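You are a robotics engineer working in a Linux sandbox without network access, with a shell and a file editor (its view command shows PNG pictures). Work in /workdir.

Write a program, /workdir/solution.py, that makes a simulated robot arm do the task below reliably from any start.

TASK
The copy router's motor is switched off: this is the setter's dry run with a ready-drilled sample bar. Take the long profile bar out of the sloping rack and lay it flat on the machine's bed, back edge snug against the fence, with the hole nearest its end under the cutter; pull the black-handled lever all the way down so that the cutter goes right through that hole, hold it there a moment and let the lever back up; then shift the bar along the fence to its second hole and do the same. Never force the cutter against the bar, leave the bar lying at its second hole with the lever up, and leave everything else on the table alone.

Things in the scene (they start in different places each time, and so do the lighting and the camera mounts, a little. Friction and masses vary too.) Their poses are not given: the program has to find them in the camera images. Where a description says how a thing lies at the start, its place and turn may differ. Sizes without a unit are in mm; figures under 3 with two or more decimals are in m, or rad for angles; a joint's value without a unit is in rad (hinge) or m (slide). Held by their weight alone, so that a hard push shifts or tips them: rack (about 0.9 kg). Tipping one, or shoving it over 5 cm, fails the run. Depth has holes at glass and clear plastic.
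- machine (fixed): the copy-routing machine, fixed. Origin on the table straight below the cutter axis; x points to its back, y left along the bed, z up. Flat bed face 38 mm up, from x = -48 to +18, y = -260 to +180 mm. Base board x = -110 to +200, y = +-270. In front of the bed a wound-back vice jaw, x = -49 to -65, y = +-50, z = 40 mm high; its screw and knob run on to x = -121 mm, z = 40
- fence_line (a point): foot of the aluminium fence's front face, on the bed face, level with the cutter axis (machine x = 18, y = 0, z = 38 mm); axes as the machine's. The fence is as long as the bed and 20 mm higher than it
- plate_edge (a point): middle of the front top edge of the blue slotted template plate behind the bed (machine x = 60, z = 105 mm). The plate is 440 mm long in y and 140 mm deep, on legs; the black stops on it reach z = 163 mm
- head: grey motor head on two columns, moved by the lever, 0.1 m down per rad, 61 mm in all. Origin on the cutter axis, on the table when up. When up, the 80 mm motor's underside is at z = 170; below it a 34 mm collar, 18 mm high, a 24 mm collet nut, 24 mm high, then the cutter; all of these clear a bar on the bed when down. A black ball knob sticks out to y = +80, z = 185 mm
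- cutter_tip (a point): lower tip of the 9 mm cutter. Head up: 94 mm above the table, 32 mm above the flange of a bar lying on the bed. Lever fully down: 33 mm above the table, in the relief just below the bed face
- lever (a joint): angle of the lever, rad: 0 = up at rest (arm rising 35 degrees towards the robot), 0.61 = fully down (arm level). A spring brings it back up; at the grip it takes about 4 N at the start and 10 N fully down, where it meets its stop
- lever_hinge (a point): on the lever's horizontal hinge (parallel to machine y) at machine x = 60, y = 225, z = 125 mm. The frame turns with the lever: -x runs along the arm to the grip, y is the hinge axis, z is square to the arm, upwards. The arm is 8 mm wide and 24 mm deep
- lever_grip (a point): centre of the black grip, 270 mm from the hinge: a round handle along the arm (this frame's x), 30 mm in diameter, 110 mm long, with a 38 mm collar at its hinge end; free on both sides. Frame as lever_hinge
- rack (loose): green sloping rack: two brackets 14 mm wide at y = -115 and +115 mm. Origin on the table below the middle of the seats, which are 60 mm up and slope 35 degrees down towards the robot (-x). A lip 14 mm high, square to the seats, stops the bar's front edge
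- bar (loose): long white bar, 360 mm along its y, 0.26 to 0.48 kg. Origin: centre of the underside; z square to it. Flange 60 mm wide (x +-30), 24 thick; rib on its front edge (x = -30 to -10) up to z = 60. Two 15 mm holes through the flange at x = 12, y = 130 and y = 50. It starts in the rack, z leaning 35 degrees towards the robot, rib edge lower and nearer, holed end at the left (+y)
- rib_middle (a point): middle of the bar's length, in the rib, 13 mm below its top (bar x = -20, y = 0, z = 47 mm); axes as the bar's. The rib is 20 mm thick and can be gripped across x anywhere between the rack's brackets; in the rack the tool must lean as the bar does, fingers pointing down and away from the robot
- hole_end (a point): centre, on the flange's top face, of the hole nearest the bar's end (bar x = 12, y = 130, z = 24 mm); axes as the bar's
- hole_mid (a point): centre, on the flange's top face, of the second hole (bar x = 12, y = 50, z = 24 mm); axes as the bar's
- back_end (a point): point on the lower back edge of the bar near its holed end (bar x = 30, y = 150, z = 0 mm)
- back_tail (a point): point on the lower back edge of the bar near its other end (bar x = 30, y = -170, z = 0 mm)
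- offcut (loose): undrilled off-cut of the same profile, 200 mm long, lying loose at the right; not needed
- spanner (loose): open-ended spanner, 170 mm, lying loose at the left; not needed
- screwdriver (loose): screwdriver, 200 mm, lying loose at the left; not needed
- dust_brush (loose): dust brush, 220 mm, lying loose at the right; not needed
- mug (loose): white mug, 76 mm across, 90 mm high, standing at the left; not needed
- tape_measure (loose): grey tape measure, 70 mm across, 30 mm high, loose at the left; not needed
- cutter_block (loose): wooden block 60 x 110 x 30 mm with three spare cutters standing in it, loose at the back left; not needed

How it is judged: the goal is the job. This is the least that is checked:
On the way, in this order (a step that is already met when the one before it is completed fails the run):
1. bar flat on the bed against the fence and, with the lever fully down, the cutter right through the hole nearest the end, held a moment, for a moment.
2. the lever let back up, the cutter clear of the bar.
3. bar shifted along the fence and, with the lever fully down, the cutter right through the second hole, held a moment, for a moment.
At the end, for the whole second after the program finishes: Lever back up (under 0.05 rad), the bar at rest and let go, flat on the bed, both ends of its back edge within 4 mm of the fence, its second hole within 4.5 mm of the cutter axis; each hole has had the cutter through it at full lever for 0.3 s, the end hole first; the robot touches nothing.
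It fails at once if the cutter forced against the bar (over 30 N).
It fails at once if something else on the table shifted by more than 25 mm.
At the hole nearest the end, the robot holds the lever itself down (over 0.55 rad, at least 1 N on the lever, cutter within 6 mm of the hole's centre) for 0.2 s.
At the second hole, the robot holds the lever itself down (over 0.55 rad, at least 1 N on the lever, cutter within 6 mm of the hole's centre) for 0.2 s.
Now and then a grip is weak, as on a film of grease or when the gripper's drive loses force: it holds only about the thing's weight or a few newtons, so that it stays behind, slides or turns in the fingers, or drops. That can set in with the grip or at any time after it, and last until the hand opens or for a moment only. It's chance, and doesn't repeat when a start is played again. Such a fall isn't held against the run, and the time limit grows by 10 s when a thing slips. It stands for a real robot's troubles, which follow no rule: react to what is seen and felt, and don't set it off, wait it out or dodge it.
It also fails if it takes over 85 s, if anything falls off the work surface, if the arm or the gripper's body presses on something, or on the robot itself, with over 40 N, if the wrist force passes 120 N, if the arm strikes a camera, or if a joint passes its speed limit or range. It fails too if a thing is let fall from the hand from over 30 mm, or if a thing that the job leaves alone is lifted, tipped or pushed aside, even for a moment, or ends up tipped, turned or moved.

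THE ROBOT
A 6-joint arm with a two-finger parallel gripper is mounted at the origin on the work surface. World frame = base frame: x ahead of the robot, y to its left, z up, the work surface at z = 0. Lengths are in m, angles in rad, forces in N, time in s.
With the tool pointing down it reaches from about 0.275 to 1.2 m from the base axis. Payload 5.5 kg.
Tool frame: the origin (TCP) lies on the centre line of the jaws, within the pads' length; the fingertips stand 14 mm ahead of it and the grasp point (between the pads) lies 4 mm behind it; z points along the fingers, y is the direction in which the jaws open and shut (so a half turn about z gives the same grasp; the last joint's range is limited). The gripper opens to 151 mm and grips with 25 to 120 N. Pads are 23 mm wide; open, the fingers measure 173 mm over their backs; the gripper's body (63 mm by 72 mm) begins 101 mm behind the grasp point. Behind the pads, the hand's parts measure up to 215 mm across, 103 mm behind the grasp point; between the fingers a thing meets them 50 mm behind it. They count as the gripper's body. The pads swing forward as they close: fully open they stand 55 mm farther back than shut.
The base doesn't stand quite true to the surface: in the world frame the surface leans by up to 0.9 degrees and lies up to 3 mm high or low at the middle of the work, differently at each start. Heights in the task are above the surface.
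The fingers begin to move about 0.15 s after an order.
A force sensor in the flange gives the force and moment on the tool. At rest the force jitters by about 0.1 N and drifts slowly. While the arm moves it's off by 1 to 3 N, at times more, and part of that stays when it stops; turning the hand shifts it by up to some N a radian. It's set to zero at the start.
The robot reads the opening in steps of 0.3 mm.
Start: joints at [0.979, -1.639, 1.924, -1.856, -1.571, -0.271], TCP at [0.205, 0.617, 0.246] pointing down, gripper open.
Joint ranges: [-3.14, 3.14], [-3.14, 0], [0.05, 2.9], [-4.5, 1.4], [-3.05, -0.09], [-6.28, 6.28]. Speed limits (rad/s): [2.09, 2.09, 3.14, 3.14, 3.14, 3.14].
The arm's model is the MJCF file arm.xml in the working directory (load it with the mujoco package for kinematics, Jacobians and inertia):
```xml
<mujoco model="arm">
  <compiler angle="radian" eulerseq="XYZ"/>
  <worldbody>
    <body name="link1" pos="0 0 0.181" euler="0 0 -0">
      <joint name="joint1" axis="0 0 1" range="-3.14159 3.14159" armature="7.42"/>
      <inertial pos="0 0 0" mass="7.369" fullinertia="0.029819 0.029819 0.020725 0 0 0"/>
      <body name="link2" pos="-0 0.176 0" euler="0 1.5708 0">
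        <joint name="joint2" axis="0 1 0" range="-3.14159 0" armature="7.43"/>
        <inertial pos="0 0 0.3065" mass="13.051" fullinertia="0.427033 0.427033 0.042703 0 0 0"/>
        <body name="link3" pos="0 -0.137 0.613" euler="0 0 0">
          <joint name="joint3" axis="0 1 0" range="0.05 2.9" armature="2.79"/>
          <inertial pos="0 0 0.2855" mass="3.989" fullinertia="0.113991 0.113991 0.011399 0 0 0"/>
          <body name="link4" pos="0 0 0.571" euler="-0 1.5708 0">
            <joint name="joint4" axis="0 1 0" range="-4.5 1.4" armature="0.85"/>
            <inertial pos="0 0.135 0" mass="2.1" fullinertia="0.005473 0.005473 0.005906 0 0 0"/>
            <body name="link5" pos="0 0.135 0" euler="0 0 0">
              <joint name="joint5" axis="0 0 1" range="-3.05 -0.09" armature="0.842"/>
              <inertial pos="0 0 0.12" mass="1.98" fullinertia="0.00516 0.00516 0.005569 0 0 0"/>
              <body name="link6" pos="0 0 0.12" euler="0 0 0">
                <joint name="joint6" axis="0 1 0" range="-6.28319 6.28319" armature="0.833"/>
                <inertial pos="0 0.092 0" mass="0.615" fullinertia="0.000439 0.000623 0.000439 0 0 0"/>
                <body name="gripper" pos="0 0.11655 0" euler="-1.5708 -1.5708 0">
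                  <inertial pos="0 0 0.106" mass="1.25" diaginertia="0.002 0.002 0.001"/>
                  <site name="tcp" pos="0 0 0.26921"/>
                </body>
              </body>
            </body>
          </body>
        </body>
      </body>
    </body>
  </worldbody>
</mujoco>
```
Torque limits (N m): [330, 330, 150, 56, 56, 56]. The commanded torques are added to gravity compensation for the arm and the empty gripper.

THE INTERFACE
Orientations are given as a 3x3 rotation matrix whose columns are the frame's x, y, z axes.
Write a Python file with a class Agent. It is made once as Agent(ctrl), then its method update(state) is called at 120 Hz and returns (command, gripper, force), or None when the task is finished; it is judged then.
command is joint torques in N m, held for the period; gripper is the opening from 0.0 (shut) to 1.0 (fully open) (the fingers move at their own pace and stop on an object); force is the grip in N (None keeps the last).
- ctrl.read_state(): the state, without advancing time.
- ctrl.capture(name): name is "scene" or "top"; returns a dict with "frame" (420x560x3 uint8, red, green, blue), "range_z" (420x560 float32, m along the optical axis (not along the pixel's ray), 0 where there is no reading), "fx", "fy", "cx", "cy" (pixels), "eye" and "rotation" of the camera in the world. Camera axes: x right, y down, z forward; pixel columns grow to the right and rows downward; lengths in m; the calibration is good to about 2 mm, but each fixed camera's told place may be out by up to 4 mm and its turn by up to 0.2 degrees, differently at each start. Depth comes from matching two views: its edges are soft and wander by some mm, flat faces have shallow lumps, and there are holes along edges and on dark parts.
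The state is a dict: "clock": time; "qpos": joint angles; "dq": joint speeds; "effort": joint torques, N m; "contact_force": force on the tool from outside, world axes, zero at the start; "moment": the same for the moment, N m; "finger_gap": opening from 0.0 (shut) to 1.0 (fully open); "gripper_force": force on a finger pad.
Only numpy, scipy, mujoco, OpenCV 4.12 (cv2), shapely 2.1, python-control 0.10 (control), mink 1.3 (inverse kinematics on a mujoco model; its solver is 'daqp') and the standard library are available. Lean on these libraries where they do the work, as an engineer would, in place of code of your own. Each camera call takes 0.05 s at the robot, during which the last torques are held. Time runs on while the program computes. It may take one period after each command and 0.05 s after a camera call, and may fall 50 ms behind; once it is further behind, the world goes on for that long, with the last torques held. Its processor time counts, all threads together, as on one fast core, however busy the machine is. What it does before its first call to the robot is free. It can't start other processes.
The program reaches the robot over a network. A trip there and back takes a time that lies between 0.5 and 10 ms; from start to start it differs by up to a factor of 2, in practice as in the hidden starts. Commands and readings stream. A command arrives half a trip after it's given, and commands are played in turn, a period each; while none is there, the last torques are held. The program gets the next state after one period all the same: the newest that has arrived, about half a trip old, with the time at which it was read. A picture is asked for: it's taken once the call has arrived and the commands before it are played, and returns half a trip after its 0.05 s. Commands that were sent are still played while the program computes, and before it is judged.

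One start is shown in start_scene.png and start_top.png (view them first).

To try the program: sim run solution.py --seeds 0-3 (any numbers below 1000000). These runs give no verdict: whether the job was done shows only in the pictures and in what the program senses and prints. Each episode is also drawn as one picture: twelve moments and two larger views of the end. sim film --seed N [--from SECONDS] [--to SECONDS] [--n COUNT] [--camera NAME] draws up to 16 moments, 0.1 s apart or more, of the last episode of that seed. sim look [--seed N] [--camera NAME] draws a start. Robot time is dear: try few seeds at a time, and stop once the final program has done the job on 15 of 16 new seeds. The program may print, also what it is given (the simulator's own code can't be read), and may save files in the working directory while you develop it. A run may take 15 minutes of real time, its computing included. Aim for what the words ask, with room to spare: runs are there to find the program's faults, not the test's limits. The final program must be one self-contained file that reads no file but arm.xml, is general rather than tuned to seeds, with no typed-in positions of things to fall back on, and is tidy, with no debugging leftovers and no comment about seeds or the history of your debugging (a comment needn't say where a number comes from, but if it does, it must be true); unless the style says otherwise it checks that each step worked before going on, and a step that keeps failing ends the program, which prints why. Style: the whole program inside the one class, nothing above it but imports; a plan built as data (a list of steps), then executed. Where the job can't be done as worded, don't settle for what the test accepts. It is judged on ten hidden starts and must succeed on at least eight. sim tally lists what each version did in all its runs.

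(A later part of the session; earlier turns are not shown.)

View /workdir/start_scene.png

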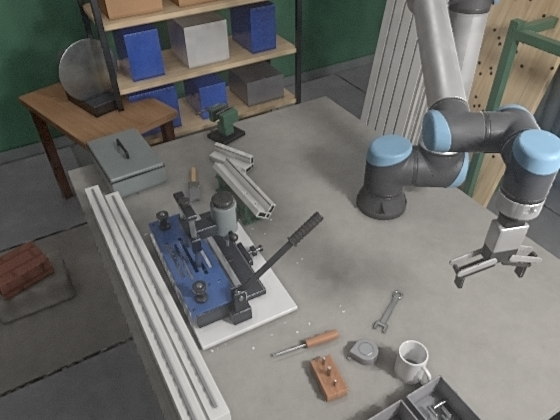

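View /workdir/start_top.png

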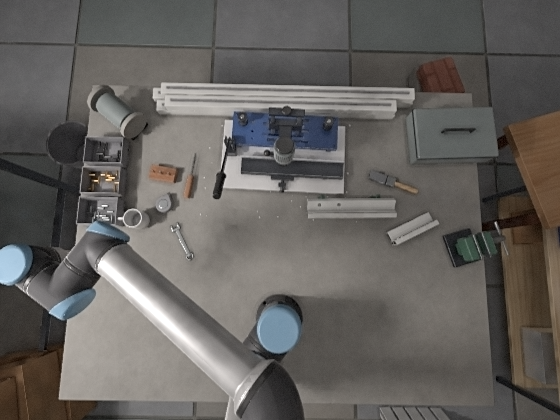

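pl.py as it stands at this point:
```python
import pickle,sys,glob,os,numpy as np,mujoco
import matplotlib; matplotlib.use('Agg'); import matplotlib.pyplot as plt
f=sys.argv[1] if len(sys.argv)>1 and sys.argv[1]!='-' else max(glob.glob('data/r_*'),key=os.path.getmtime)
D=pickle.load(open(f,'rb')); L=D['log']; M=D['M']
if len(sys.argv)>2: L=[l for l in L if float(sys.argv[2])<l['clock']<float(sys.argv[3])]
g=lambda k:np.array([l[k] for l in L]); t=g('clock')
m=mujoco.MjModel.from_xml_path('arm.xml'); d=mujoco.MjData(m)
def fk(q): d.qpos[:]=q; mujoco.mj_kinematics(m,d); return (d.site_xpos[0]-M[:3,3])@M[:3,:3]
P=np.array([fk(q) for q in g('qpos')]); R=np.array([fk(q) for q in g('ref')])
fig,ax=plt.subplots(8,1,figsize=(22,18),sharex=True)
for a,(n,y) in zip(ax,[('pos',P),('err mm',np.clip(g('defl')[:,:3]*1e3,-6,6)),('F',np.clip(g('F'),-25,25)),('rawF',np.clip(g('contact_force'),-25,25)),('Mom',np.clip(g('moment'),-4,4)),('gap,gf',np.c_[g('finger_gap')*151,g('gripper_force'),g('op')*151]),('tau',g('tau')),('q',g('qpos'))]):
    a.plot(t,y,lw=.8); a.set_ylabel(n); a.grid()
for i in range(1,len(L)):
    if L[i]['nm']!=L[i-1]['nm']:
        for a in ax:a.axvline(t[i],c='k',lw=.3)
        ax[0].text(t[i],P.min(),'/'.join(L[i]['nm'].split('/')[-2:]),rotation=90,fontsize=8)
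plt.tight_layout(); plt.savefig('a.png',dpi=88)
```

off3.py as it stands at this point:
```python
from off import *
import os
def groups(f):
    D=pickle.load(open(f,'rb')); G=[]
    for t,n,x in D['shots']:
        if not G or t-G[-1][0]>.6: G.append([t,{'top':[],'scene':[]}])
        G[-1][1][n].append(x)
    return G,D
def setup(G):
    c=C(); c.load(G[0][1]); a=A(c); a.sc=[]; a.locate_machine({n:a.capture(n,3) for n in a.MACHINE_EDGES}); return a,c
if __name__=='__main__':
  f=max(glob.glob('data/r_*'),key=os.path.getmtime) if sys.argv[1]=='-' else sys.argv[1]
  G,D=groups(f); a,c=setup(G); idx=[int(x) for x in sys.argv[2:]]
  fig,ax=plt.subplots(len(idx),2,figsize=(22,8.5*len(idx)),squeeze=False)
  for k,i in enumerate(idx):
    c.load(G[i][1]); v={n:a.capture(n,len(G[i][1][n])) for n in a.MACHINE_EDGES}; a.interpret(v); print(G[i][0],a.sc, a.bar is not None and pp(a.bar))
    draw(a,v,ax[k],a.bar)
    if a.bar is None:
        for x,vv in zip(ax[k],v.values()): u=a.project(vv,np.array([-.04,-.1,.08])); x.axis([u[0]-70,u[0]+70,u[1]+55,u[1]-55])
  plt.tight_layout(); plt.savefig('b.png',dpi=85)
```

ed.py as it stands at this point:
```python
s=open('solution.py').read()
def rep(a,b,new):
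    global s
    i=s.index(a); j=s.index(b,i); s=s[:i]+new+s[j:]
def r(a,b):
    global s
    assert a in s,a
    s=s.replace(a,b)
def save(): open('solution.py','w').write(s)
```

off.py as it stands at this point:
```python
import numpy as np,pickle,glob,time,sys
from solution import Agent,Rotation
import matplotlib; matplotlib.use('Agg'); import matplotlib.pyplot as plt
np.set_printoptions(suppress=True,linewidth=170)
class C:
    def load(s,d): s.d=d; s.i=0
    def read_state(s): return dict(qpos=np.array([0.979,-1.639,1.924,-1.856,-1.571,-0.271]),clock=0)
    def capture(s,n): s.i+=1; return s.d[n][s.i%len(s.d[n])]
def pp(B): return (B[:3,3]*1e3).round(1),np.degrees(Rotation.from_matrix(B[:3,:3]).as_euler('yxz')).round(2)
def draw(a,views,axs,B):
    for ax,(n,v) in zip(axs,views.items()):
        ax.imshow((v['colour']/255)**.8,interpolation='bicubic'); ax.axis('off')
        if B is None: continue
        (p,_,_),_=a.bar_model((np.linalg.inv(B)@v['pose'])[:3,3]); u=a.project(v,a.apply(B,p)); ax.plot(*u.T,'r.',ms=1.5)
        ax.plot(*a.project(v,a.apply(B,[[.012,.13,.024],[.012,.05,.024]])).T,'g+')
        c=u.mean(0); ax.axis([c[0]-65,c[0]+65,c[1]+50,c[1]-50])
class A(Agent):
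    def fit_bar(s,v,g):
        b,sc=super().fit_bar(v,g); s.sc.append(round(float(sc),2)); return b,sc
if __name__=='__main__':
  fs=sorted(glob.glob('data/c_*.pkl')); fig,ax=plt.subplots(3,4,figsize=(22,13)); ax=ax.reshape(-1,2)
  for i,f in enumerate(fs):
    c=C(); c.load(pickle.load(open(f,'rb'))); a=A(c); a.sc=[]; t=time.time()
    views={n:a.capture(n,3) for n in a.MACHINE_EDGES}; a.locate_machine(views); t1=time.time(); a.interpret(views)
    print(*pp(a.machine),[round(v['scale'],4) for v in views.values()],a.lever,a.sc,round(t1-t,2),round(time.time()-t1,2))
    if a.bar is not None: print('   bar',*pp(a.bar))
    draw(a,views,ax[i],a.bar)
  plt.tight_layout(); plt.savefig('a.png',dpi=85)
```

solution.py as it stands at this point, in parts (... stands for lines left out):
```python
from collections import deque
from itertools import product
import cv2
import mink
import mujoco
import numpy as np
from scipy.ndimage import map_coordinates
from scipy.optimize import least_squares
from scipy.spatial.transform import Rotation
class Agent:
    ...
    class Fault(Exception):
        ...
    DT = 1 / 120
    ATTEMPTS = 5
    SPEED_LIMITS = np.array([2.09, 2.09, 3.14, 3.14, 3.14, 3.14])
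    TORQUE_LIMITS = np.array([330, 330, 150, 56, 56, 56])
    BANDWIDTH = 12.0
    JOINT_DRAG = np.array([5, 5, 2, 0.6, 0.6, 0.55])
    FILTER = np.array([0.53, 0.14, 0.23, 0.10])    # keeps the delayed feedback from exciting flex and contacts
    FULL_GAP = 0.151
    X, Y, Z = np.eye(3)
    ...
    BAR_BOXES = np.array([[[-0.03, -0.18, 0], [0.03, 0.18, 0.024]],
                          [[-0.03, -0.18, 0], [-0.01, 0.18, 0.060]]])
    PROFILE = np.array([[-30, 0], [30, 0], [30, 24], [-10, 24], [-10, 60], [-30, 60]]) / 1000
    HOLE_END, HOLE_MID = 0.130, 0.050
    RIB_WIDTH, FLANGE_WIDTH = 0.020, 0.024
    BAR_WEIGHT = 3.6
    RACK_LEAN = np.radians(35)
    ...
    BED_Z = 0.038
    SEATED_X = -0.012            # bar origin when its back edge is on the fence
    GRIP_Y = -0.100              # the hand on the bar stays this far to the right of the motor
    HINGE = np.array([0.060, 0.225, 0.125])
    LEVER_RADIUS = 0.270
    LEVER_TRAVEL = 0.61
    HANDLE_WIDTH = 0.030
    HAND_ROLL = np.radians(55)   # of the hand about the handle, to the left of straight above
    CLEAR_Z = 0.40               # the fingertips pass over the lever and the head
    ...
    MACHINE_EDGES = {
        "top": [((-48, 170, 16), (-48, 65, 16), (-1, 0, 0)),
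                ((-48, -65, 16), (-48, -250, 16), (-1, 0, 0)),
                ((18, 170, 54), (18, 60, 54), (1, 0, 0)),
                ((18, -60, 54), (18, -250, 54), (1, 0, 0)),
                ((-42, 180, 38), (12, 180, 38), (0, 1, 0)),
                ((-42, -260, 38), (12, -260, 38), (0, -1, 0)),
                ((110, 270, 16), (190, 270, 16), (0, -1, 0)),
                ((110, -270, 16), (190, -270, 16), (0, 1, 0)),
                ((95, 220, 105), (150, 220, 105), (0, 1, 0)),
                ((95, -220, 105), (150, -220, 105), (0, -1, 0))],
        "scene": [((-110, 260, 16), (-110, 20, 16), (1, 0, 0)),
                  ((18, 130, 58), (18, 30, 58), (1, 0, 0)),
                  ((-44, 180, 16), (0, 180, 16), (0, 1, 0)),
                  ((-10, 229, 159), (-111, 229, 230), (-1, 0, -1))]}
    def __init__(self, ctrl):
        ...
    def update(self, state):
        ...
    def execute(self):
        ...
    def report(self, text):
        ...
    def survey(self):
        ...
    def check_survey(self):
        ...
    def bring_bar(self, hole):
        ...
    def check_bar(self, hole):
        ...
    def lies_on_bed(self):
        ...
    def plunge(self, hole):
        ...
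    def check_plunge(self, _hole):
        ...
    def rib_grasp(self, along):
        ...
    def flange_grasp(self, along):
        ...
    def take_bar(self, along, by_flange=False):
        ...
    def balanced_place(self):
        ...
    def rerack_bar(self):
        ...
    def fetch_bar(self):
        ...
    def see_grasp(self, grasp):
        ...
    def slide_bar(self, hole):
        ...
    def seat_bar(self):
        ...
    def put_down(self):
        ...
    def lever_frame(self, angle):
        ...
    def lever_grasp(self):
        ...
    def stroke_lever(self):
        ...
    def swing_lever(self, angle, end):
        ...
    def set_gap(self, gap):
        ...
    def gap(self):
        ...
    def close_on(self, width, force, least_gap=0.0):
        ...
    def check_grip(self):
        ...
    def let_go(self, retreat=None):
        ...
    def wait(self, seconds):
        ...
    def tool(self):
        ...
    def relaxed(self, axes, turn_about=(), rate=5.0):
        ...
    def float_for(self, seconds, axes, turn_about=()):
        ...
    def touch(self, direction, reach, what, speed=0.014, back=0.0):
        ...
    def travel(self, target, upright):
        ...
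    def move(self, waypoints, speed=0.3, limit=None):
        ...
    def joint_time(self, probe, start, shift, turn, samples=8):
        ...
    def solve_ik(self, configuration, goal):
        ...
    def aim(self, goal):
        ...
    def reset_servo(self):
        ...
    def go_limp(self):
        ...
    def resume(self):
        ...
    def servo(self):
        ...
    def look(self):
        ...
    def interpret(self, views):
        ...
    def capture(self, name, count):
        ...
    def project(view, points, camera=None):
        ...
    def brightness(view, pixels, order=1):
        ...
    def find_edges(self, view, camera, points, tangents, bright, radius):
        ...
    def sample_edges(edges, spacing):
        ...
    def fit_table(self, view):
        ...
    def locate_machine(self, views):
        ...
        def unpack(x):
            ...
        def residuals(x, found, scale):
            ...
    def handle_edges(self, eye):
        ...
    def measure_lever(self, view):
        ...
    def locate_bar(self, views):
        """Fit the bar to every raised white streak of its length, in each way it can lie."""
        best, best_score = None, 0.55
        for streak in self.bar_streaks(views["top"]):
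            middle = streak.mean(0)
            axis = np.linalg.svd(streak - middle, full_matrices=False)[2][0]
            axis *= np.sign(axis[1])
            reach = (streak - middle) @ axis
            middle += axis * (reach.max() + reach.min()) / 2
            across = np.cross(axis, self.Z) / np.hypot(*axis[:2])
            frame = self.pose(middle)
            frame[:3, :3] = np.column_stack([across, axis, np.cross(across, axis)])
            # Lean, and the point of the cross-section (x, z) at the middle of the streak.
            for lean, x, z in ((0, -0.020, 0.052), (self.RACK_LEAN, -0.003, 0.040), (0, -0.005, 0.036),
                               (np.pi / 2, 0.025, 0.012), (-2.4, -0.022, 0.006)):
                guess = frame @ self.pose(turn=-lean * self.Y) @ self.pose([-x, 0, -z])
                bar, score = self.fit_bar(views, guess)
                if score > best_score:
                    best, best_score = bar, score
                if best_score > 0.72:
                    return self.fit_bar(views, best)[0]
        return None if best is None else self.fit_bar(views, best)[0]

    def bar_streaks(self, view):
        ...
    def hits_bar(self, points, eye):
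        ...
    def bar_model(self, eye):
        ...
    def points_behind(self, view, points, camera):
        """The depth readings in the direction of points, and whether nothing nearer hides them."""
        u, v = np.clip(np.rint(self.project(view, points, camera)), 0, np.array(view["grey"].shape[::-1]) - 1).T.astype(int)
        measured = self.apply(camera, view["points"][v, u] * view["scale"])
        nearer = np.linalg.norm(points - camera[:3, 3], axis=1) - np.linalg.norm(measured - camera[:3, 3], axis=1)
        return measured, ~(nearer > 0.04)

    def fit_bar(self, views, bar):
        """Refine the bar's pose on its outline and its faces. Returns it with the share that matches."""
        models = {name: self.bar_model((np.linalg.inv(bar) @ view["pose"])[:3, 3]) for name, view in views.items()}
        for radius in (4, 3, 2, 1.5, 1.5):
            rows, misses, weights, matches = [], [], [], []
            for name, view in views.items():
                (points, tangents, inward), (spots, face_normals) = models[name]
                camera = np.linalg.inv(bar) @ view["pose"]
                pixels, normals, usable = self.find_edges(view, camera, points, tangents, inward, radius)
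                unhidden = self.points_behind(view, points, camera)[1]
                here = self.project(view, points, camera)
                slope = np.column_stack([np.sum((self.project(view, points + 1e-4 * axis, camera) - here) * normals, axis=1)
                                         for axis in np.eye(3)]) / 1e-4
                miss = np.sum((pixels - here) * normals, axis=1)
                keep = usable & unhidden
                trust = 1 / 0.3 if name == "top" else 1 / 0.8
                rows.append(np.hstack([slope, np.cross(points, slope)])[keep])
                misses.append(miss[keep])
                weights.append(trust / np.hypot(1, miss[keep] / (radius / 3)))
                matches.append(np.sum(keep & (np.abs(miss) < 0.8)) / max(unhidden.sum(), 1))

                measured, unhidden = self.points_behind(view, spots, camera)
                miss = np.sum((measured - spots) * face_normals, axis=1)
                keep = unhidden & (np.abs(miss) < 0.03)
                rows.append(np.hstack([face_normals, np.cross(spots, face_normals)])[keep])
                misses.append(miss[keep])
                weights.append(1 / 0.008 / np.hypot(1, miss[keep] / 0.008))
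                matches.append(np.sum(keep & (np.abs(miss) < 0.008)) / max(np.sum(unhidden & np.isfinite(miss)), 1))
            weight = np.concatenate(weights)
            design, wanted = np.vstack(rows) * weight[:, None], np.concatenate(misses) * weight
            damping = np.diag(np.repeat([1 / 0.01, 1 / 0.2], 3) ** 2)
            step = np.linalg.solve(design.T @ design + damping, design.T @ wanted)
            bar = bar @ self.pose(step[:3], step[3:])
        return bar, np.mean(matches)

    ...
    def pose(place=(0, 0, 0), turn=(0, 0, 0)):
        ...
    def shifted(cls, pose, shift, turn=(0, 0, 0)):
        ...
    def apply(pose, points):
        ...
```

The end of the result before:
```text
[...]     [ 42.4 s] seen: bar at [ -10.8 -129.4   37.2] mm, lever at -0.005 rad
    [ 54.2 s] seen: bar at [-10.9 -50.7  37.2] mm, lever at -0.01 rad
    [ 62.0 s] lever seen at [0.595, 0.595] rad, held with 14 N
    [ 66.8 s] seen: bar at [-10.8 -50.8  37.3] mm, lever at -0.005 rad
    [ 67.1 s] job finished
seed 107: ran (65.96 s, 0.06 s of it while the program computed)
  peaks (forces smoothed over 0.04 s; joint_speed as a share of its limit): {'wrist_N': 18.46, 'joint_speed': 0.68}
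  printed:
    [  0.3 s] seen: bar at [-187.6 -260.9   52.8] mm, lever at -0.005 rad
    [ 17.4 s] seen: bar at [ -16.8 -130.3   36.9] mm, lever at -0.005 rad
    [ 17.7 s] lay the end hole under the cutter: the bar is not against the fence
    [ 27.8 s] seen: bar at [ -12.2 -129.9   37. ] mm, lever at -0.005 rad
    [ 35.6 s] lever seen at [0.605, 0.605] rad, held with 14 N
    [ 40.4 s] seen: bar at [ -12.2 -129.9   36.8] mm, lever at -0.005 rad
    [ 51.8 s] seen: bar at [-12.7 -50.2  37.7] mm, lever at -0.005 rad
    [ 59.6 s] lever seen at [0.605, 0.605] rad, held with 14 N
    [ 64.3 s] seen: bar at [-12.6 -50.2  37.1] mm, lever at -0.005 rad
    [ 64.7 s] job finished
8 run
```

```bash
cd /workdir; rm data/r_*; (cat solution.py; sed 's/>83/>19.5/' hook.py) > dev.py; for s in 105 106 107; do sim run dev.py --seeds $s | grep " bar \["; mv data/r_0* data/s$s.pkl; done; python pl.py data/s107.pkl 5 16; cat > off6.py <<'E'
from off3 import *
fig,ax=plt.subplots(3,2,figsize=(18,20))
for k,s in enumerate((105,106,107)):
    G,D=groups(f'data/s{s}.pkl'); a,c=setup(G); v={n:a.capture(n,3) for n in a.MACHINE_EDGES}; a.interpret(v); print(a.sc,pp(a.bar),pp(a.machine)); draw(a,v,ax[k],a.bar)
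plt.tight_layout(); plt.savefig('b.png',dpi=85)
E
python off6.py
```

View /workdir/a.png

View /workdir/b.png

```text
       bar [-197.2 -273.8   51.2] [-22.19  -0.84   0.45] lever -0.01
       bar [ -12.  -131.5   37.4] [-0.72 -0.75 -0.01] lever -0.01
       bar [-186.5 -234.9   57.3] [-37.36   0.72   8.05] lever -0.005
       bar [ -11.3 -127.    38. ] [-0.9  -0.41 -0.16] lever -0.01
       bar [-187.6 -260.9   52.8] [-25.23  -0.67   8.04] lever -0.005
       bar [ -16.8 -130.3   37.6] [-0.83 -0.07  0.42] lever -0.005
[  0.0 s] seen: bar at [-197.2 -273.8   51.2] mm, lever at -0.01 rad
[0.36, 0.84, 0.82] (array([-197.2, -273.8,   51.2]), array([-22.19,  -0.84,   0.45])) (array([644.1,  80.5,   1.2]), array([ 0.31,  0.02, -0.11]))
[  0.0 s] seen: bar at [-186.5 -234.9   57.3] mm, lever at -0.005 rad
[0.41, 0.88, 0.88] (array([-186.5, -234.9,   57.3]), array([-37.36,   0.72,   8.05])) (array([634.7, -81. ,  -1.3]), array([-0.56,  0.49, -0.37]))
[  0.0 s] seen: bar at [-187.6 -260.9   52.8] mm, lever at -0.005 rad
[0.31, 0.82, 0.75] (array([-187.6, -260.9,   52.8]), array([-25.23,  -0.67,   8.04])) (array([635.5,  18.9,  -2.8]), array([ 0.18, -0.44,  1.51]))
```

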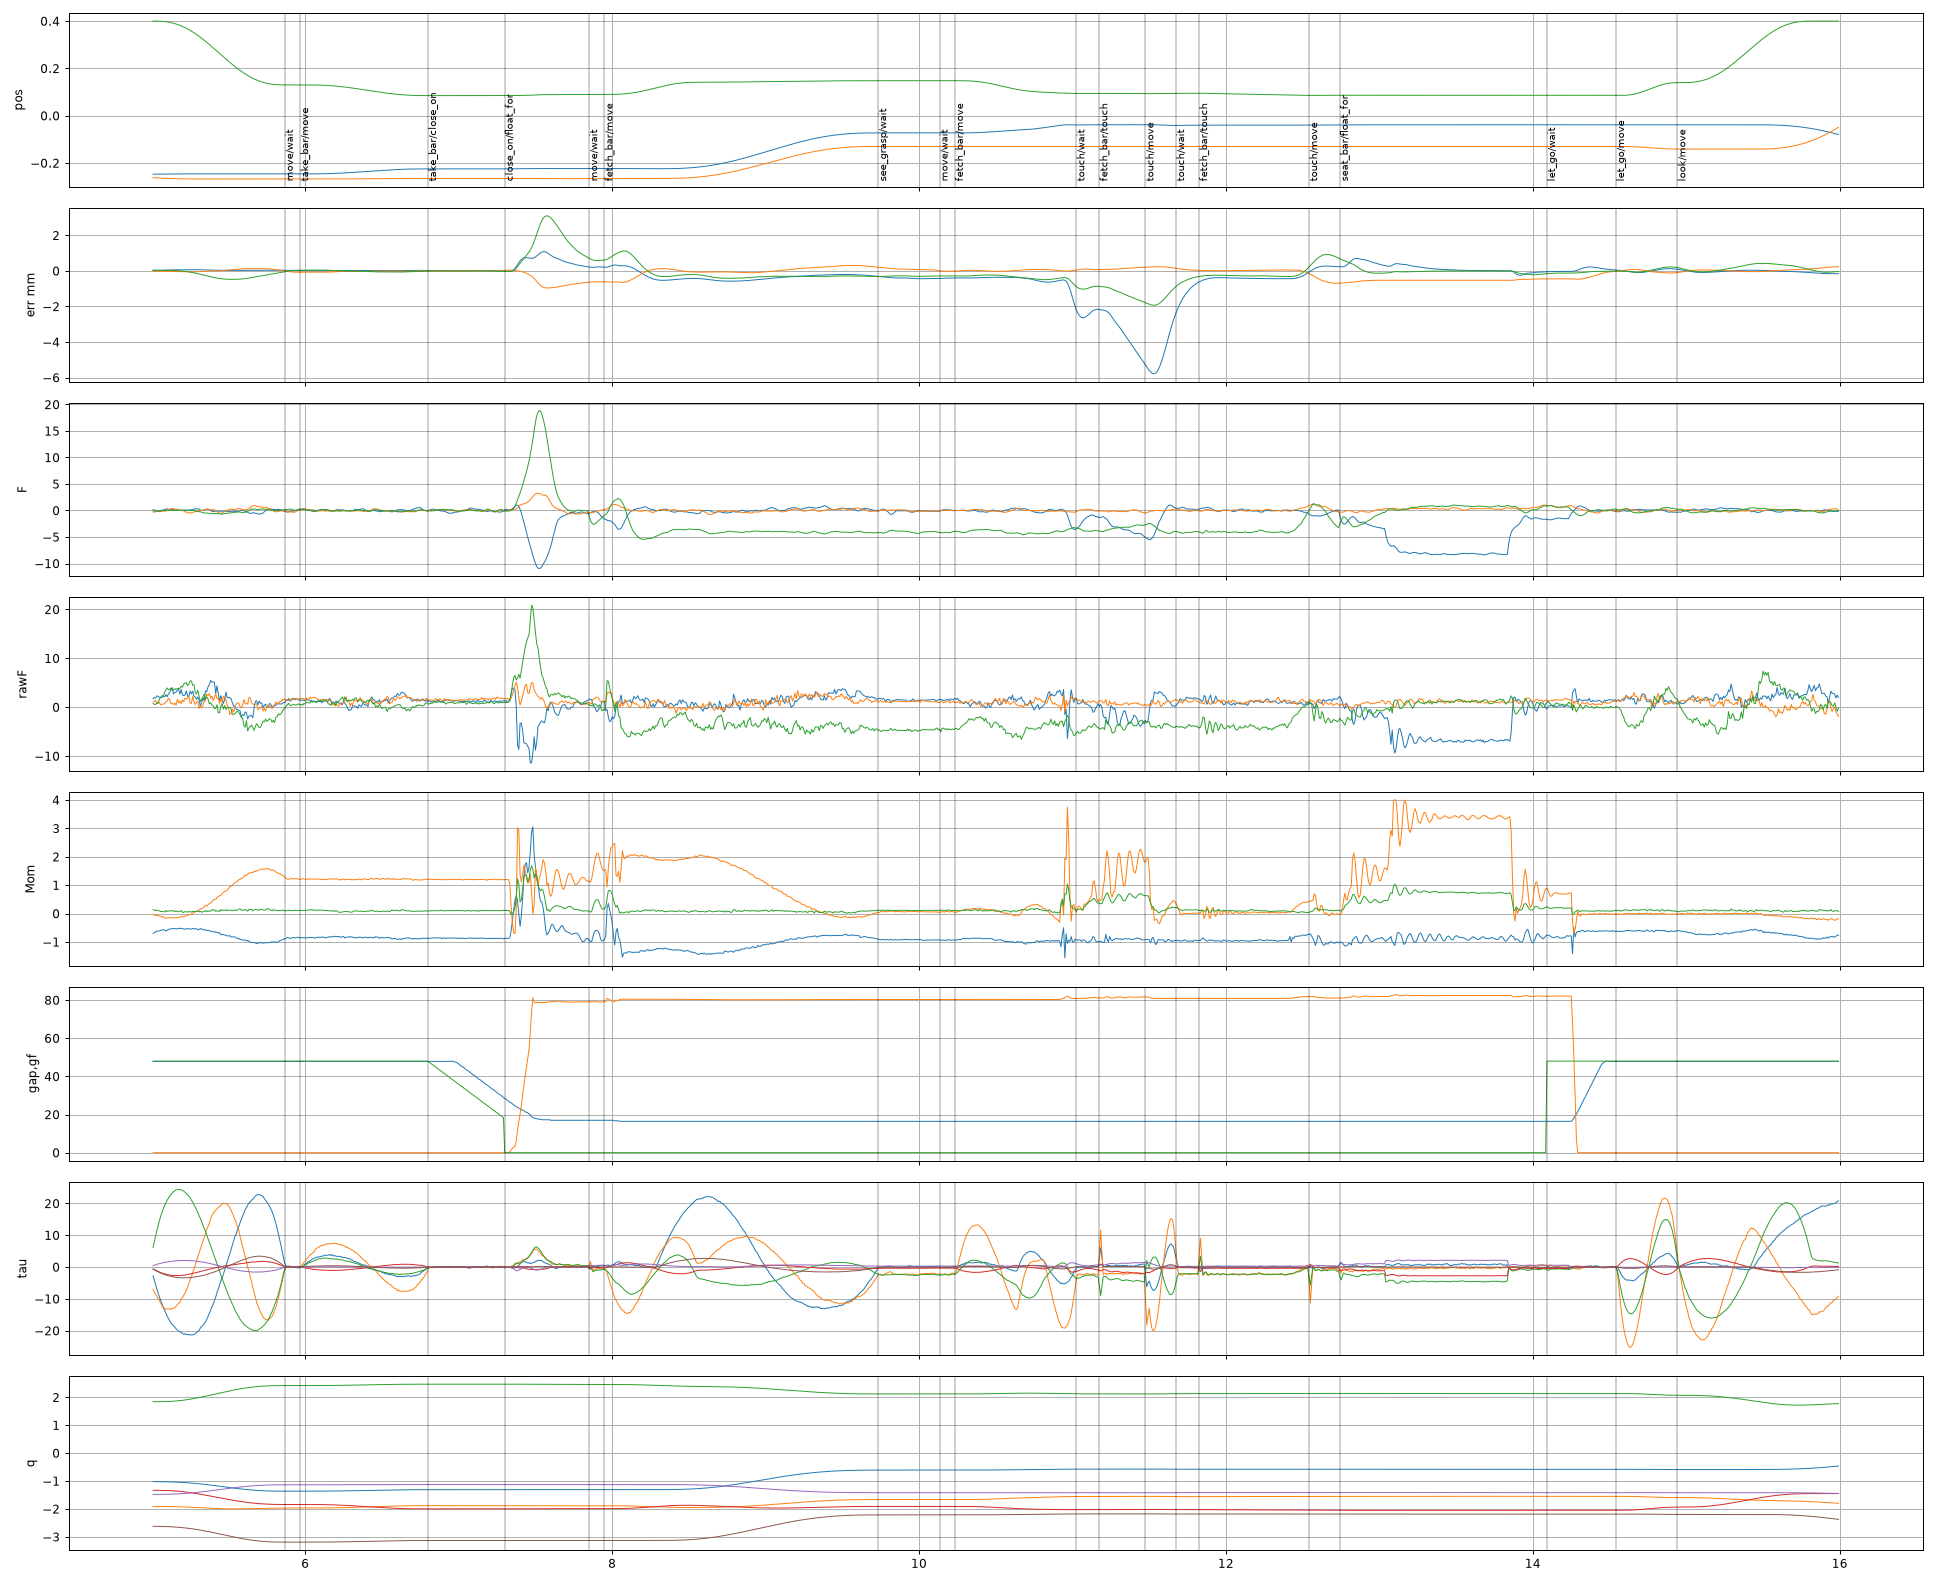

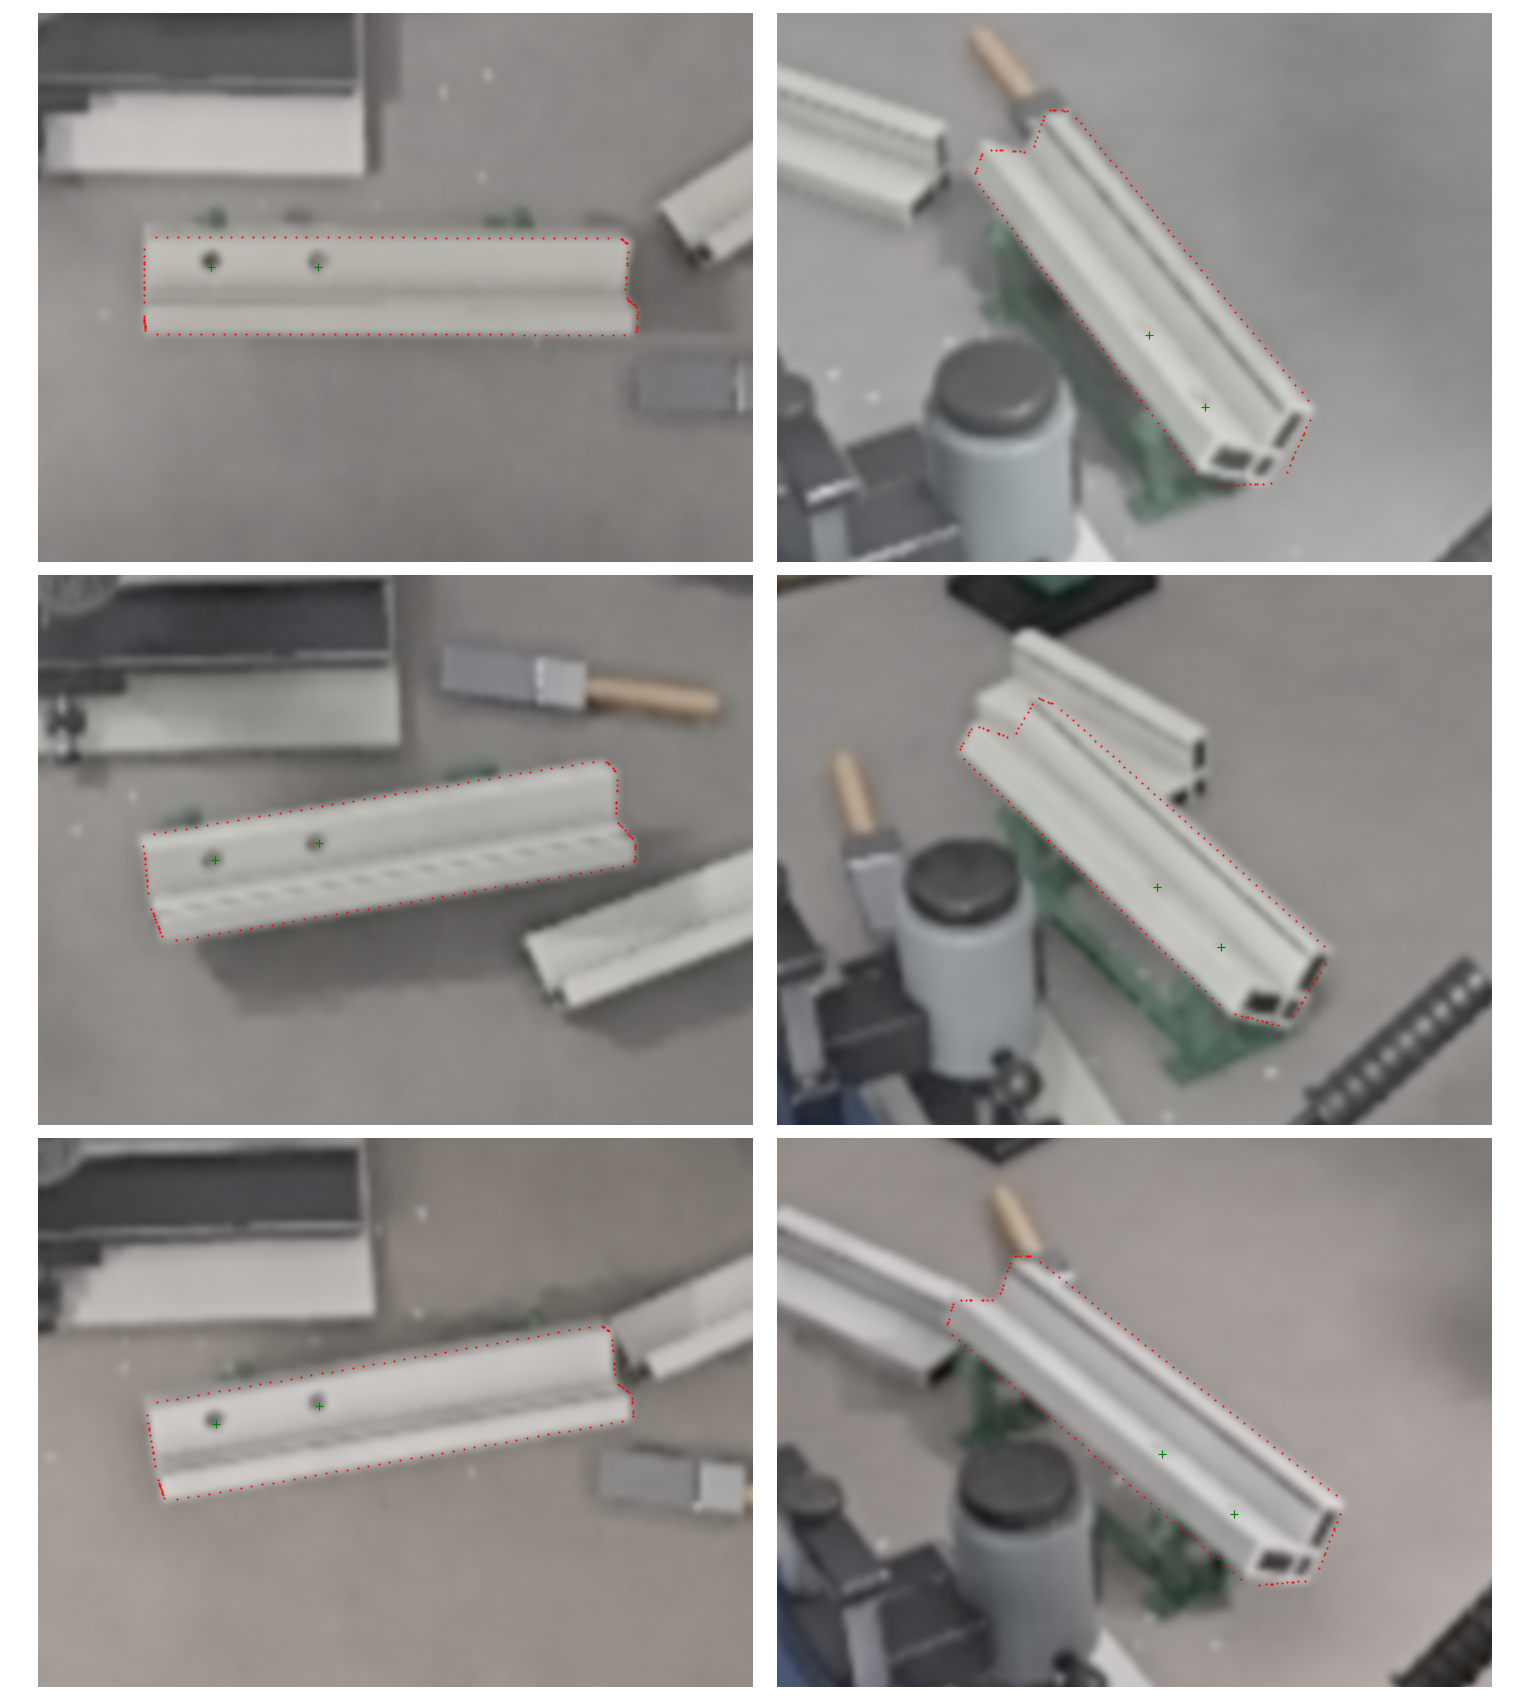

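```bash
cd /workdir; python - <<'E'
from ed import *
r("    def fit_bar(self, views, bar):","    def fit_bar(self, views, bar, tilt_known=False):")
r("""            damping = np.diag(np.repeat([1 / 0.01, 1 / 0.2], 3) ** 2)
""","""            damping = np.diag(np.repeat([1 / 0.01, 1 / 0.2], 3) ** 2)
            if tilt_known:      # leave it free to turn only about the vertical
                damping[3:, 3:] += 1e10 * (np.eye(3) - np.outer(bar[2, :3], bar[2, :3]))
""")
r("""                    return self.fit_bar(views, best)[0]
        return None if best is None else self.fit_bar(views, best)[0]
""","""                    return self.settle_bar(views, best)
        return None if best is None else self.settle_bar(views, best)

    def settle_bar(self, views, bar):
        \"\"\"A last fit. A bar in the rack takes the seats' slope, which is surer than the pictures'.\"\"\"
        lean, pitch, yaw = Rotation.from_matrix(bar[:3, :3]).as_euler("yxz")
        in_rack = bar[0, 3] < -0.13 and abs(bar[2, 3] - 0.060) < 0.013 and abs(lean + self.RACK_LEAN) < 0.35 and abs(pitch) < 0.04
        if in_rack:
            bar = self.pose([*bar[:2, 3], 0.060], yaw * self.Z) @ self.pose(turn=-self.RACK_LEAN * self.Y)
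        return self.fit_bar(views, bar, tilt_known=in_rack)[0]
""")
save()
E
sed -i 's/def fit_bar(s,v,g):/def fit_bar(s,v,g,**k):/; s/super().fit_bar(v,g)/super().fit_bar(v,g,**k)/' off.py; python off.py | grep -v seen; cat >> off6.py <<'E'
for s in (105,106,107):
    G,D=groups(f'data/s{s}.pkl'); a,c=setup(G); L=D['log']; c.load(G[1][1]); v={n:a.capture(n,1) for n in a.MACHINE_EDGES}
    g=[l for l in L if 'see_grasp' in l['nm']][0]['goal']; e=g@np.linalg.inv(a.rib_grasp(0)); b,sc=a.fit_bar(v,e); b,sc=a.fit_bar(v,b); print(s,sc,pp(e),pp(b))
    for i in range(len(L)-1):
        if L[i]['nm']!=L[i+1]['nm'] and ('float' in L[i]['nm'] or 'touch' in L[i]['nm'] or 'take_bar/move' in L[i]['nm']): print('  ',L[i]['nm'][-22:],*pp(L[i]['goal']@np.linalg.inv(a.rib_grasp(0))))
E
python off6.py; sim film --seed 107 --from 13.8 --to 15.3 --n 4 --camera top
```

View /workdir/b.png

```text
[643.1 -90.4  -1.3] [-0.91  0.13  0.5 ] [np.float64(1.0037), np.float64(1.0025)] -0.005 [0.33, 0.91, 0.9] 0.09 0.06
   bar [-214.6 -102.2   58.6] [-35.    -0.     0.32]
[625.8 -26.5  -1.2] [-0.2   0.71 -2.92] [np.float64(1.0051), np.float64(0.9992)] -0.005 [0.38, 0.88, 0.88] 0.09 0.06
   bar [-166.  -167.3   57.9] [-35.    -0.    -2.37]
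[645.4  61.7  -2.7] [ 0.09  0.68 -1.73] [np.float64(0.9967), np.float64(1.0063)] -0.005 [0.34, 0.89, 0.87] 0.08 0.06
   bar [-179.8 -256.1   57.3] [-35.    -0.    10.12]
[646.7  38.4  -1.5] [ 0.54 -0.16 -3.11] [np.float64(1.0007), np.float64(1.0045)] -0.005 [0.29, 0.94, 0.93] 0.08 0.06
   bar [-185.6 -236.5   58. ] [-35.    -0.     8.45]
[637.1   2.9   0.7] [ 0.11  0.55 -3.47] [np.float64(1.0068), np.float64(1.0033)] -0.005 [0.42, 0.91, 0.9] 0.09 0.06
   bar [-173.3 -137.2   59.3] [-35.    -0.     6.06]
[638.6  81.5  -2.4] [0.7  0.12 3.04] [np.float64(1.0027), np.float64(0.9977)] -0.005 [0.51, 0.84, 0.86] 0.08 0.06
   bar [-204.5 -210.3   58.3] [-35.     0.    -6.62]
[  0.0 s] seen: bar at [-188.1 -273.2   57.4] mm, lever at -0.01 rad
[0.36, 0.84, 0.89] (array([-188.1, -273.2,   57.4]), array([-35.  ,  -0.  ,   0.41])) (array([644.1,  80.5,   1.2]), array([ 0.31,  0.02, -0.11]))
[  0.0 s] seen: bar at [-187.6 -234.9   56.8] mm, lever at -0.005 rad
[0.41, 0.88, 0.87] (array([-187.6, -234.9,   56.8]), array([-35.  ,   0.  ,   7.97])) (array([634.7, -81. ,  -1.3]), array([-0.56,  0.49, -0.37]))
[  0.0 s] seen: bar at [-181.  -259.2   57.9] mm, lever at -0.005 rad
[0.31, 0.82, 0.87] (array([-181. , -259.2,   57.9]), array([-35.  ,  -0.  ,   7.97])) (array([635.5,  18.9,  -2.8]), array([ 0.18, -0.44,  1.51]))
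105 0.7312685964975512 (array([ -51.3, -130.8,  104.1]), array([ 0.,  0., -0.])) (array([ -43.6, -129.9,  102.9]), array([-6.22,  1.06, -0.2 ]))
   bar/take_bar/move/wait [-216.1 -273.3   97.4] [-22.19  -0.84   0.45]
   etch_bar/take_bar/move [-197.2 -273.8   51.2] [-22.19  -0.84   0.45]
   bar/close_on/float_for [-195.3 -274.5   56.4] [-22.19  -0.84   0.45]
   fetch_bar/touch/wait [ -15.3 -130.8   51.1] [ 0.  0. -0.]
   fetch_bar/touch [  -9.7 -130.8   51.1] [ 0.  0. -0.]
   fetch_bar/touch/move [ -14.7 -130.8   51.1] [ 0.  0. -0.]
   fetch_bar/touch/wait [ -14.7 -130.8   51.1] [ 0.  0. -0.]
   fetch_bar/touch [ -14.7 -130.8   45.4] [ 0.  0. -0.]
   fetch_bar/touch/move [ -14.7 -130.8   46.6] [ 0.  0. -0.]
   bar/seat_bar/float_for [ -13.5 -130.8   47.1] [0.   0.   0.22]
106 0.7711454553988641 (array([ -52.8, -130.1,  100.7]), array([0., 0., 0.])) (array([ -50.2, -127.2,  103.8]), array([-2.12, -0.86, -0.27]))
   bar/take_bar/move/wait [-216.5 -239.6   97. ] [-37.36   0.72   8.05]
   etch_bar/take_bar/move [-186.5 -234.9   57.3] [-37.36   0.72   8.05]
   bar/close_on/float_for [-185.2 -234.9   59.2] [-37.36   0.72   8.05]
   fetch_bar/touch/wait [ -16.8 -130.1   47.7] [-0.  0.  0.]
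   fetch_bar/touch [  -8.8 -130.1   47.7] [-0.  0.  0.]
   fetch_bar/touch/move [ -13.9 -130.1   47.7] [-0.  0.  0.]
   fetch_bar/touch/wait [ -13.9 -130.1   47.7] [-0.  0.  0.]
   fetch_bar/touch [ -13.9 -130.1   34.1] [-0.  0.  0.]
   fetch_bar/touch/move [ -13.9 -130.1   35.3] [-0.  0.  0.]
   bar/seat_bar/float_for [ -12.6 -130.2   35.3] [-0.    0.   -0.11]
107 0.7691308869317515 (array([ -52.2, -130.7,  103.2]), array([0., 0., 0.])) (array([ -44.2, -129.1,  102.4]), array([-4.94,  0.28, -0.07]))
   bar/take_bar/move/wait [-208.8 -263.4   98. ] [-25.23  -0.67   8.04]
   etch_bar/take_bar/move [-187.6 -260.9   52.8] [-25.23  -0.67   8.04]
   bar/close_on/float_for [-186.3 -261.3   56.9] [-25.23  -0.67   8.04]
   fetch_bar/touch/wait [ -16.2 -130.7   50.2] [0. 0. 0.]
   fetch_bar/touch [ -12.  -130.7   50.2] [0. 0. 0.]
   fetch_bar/touch/move [ -19.4 -130.7   50.2] [0. 0. 0.]
   fetch_bar/touch/wait [ -19.4 -130.7   50.2] [0. 0. 0.]
   fetch_bar/touch [ -19.4 -130.7   40.2] [0. 0. 0.]
   fetch_bar/touch/move [ -19.4 -130.7   40.9] [0. 0. 0.]
   bar/seat_bar/float_for [ -18.2 -130.6   40.9] [0.   0.   0.19]
picture: /workdir/pics/part_1_107.png
```

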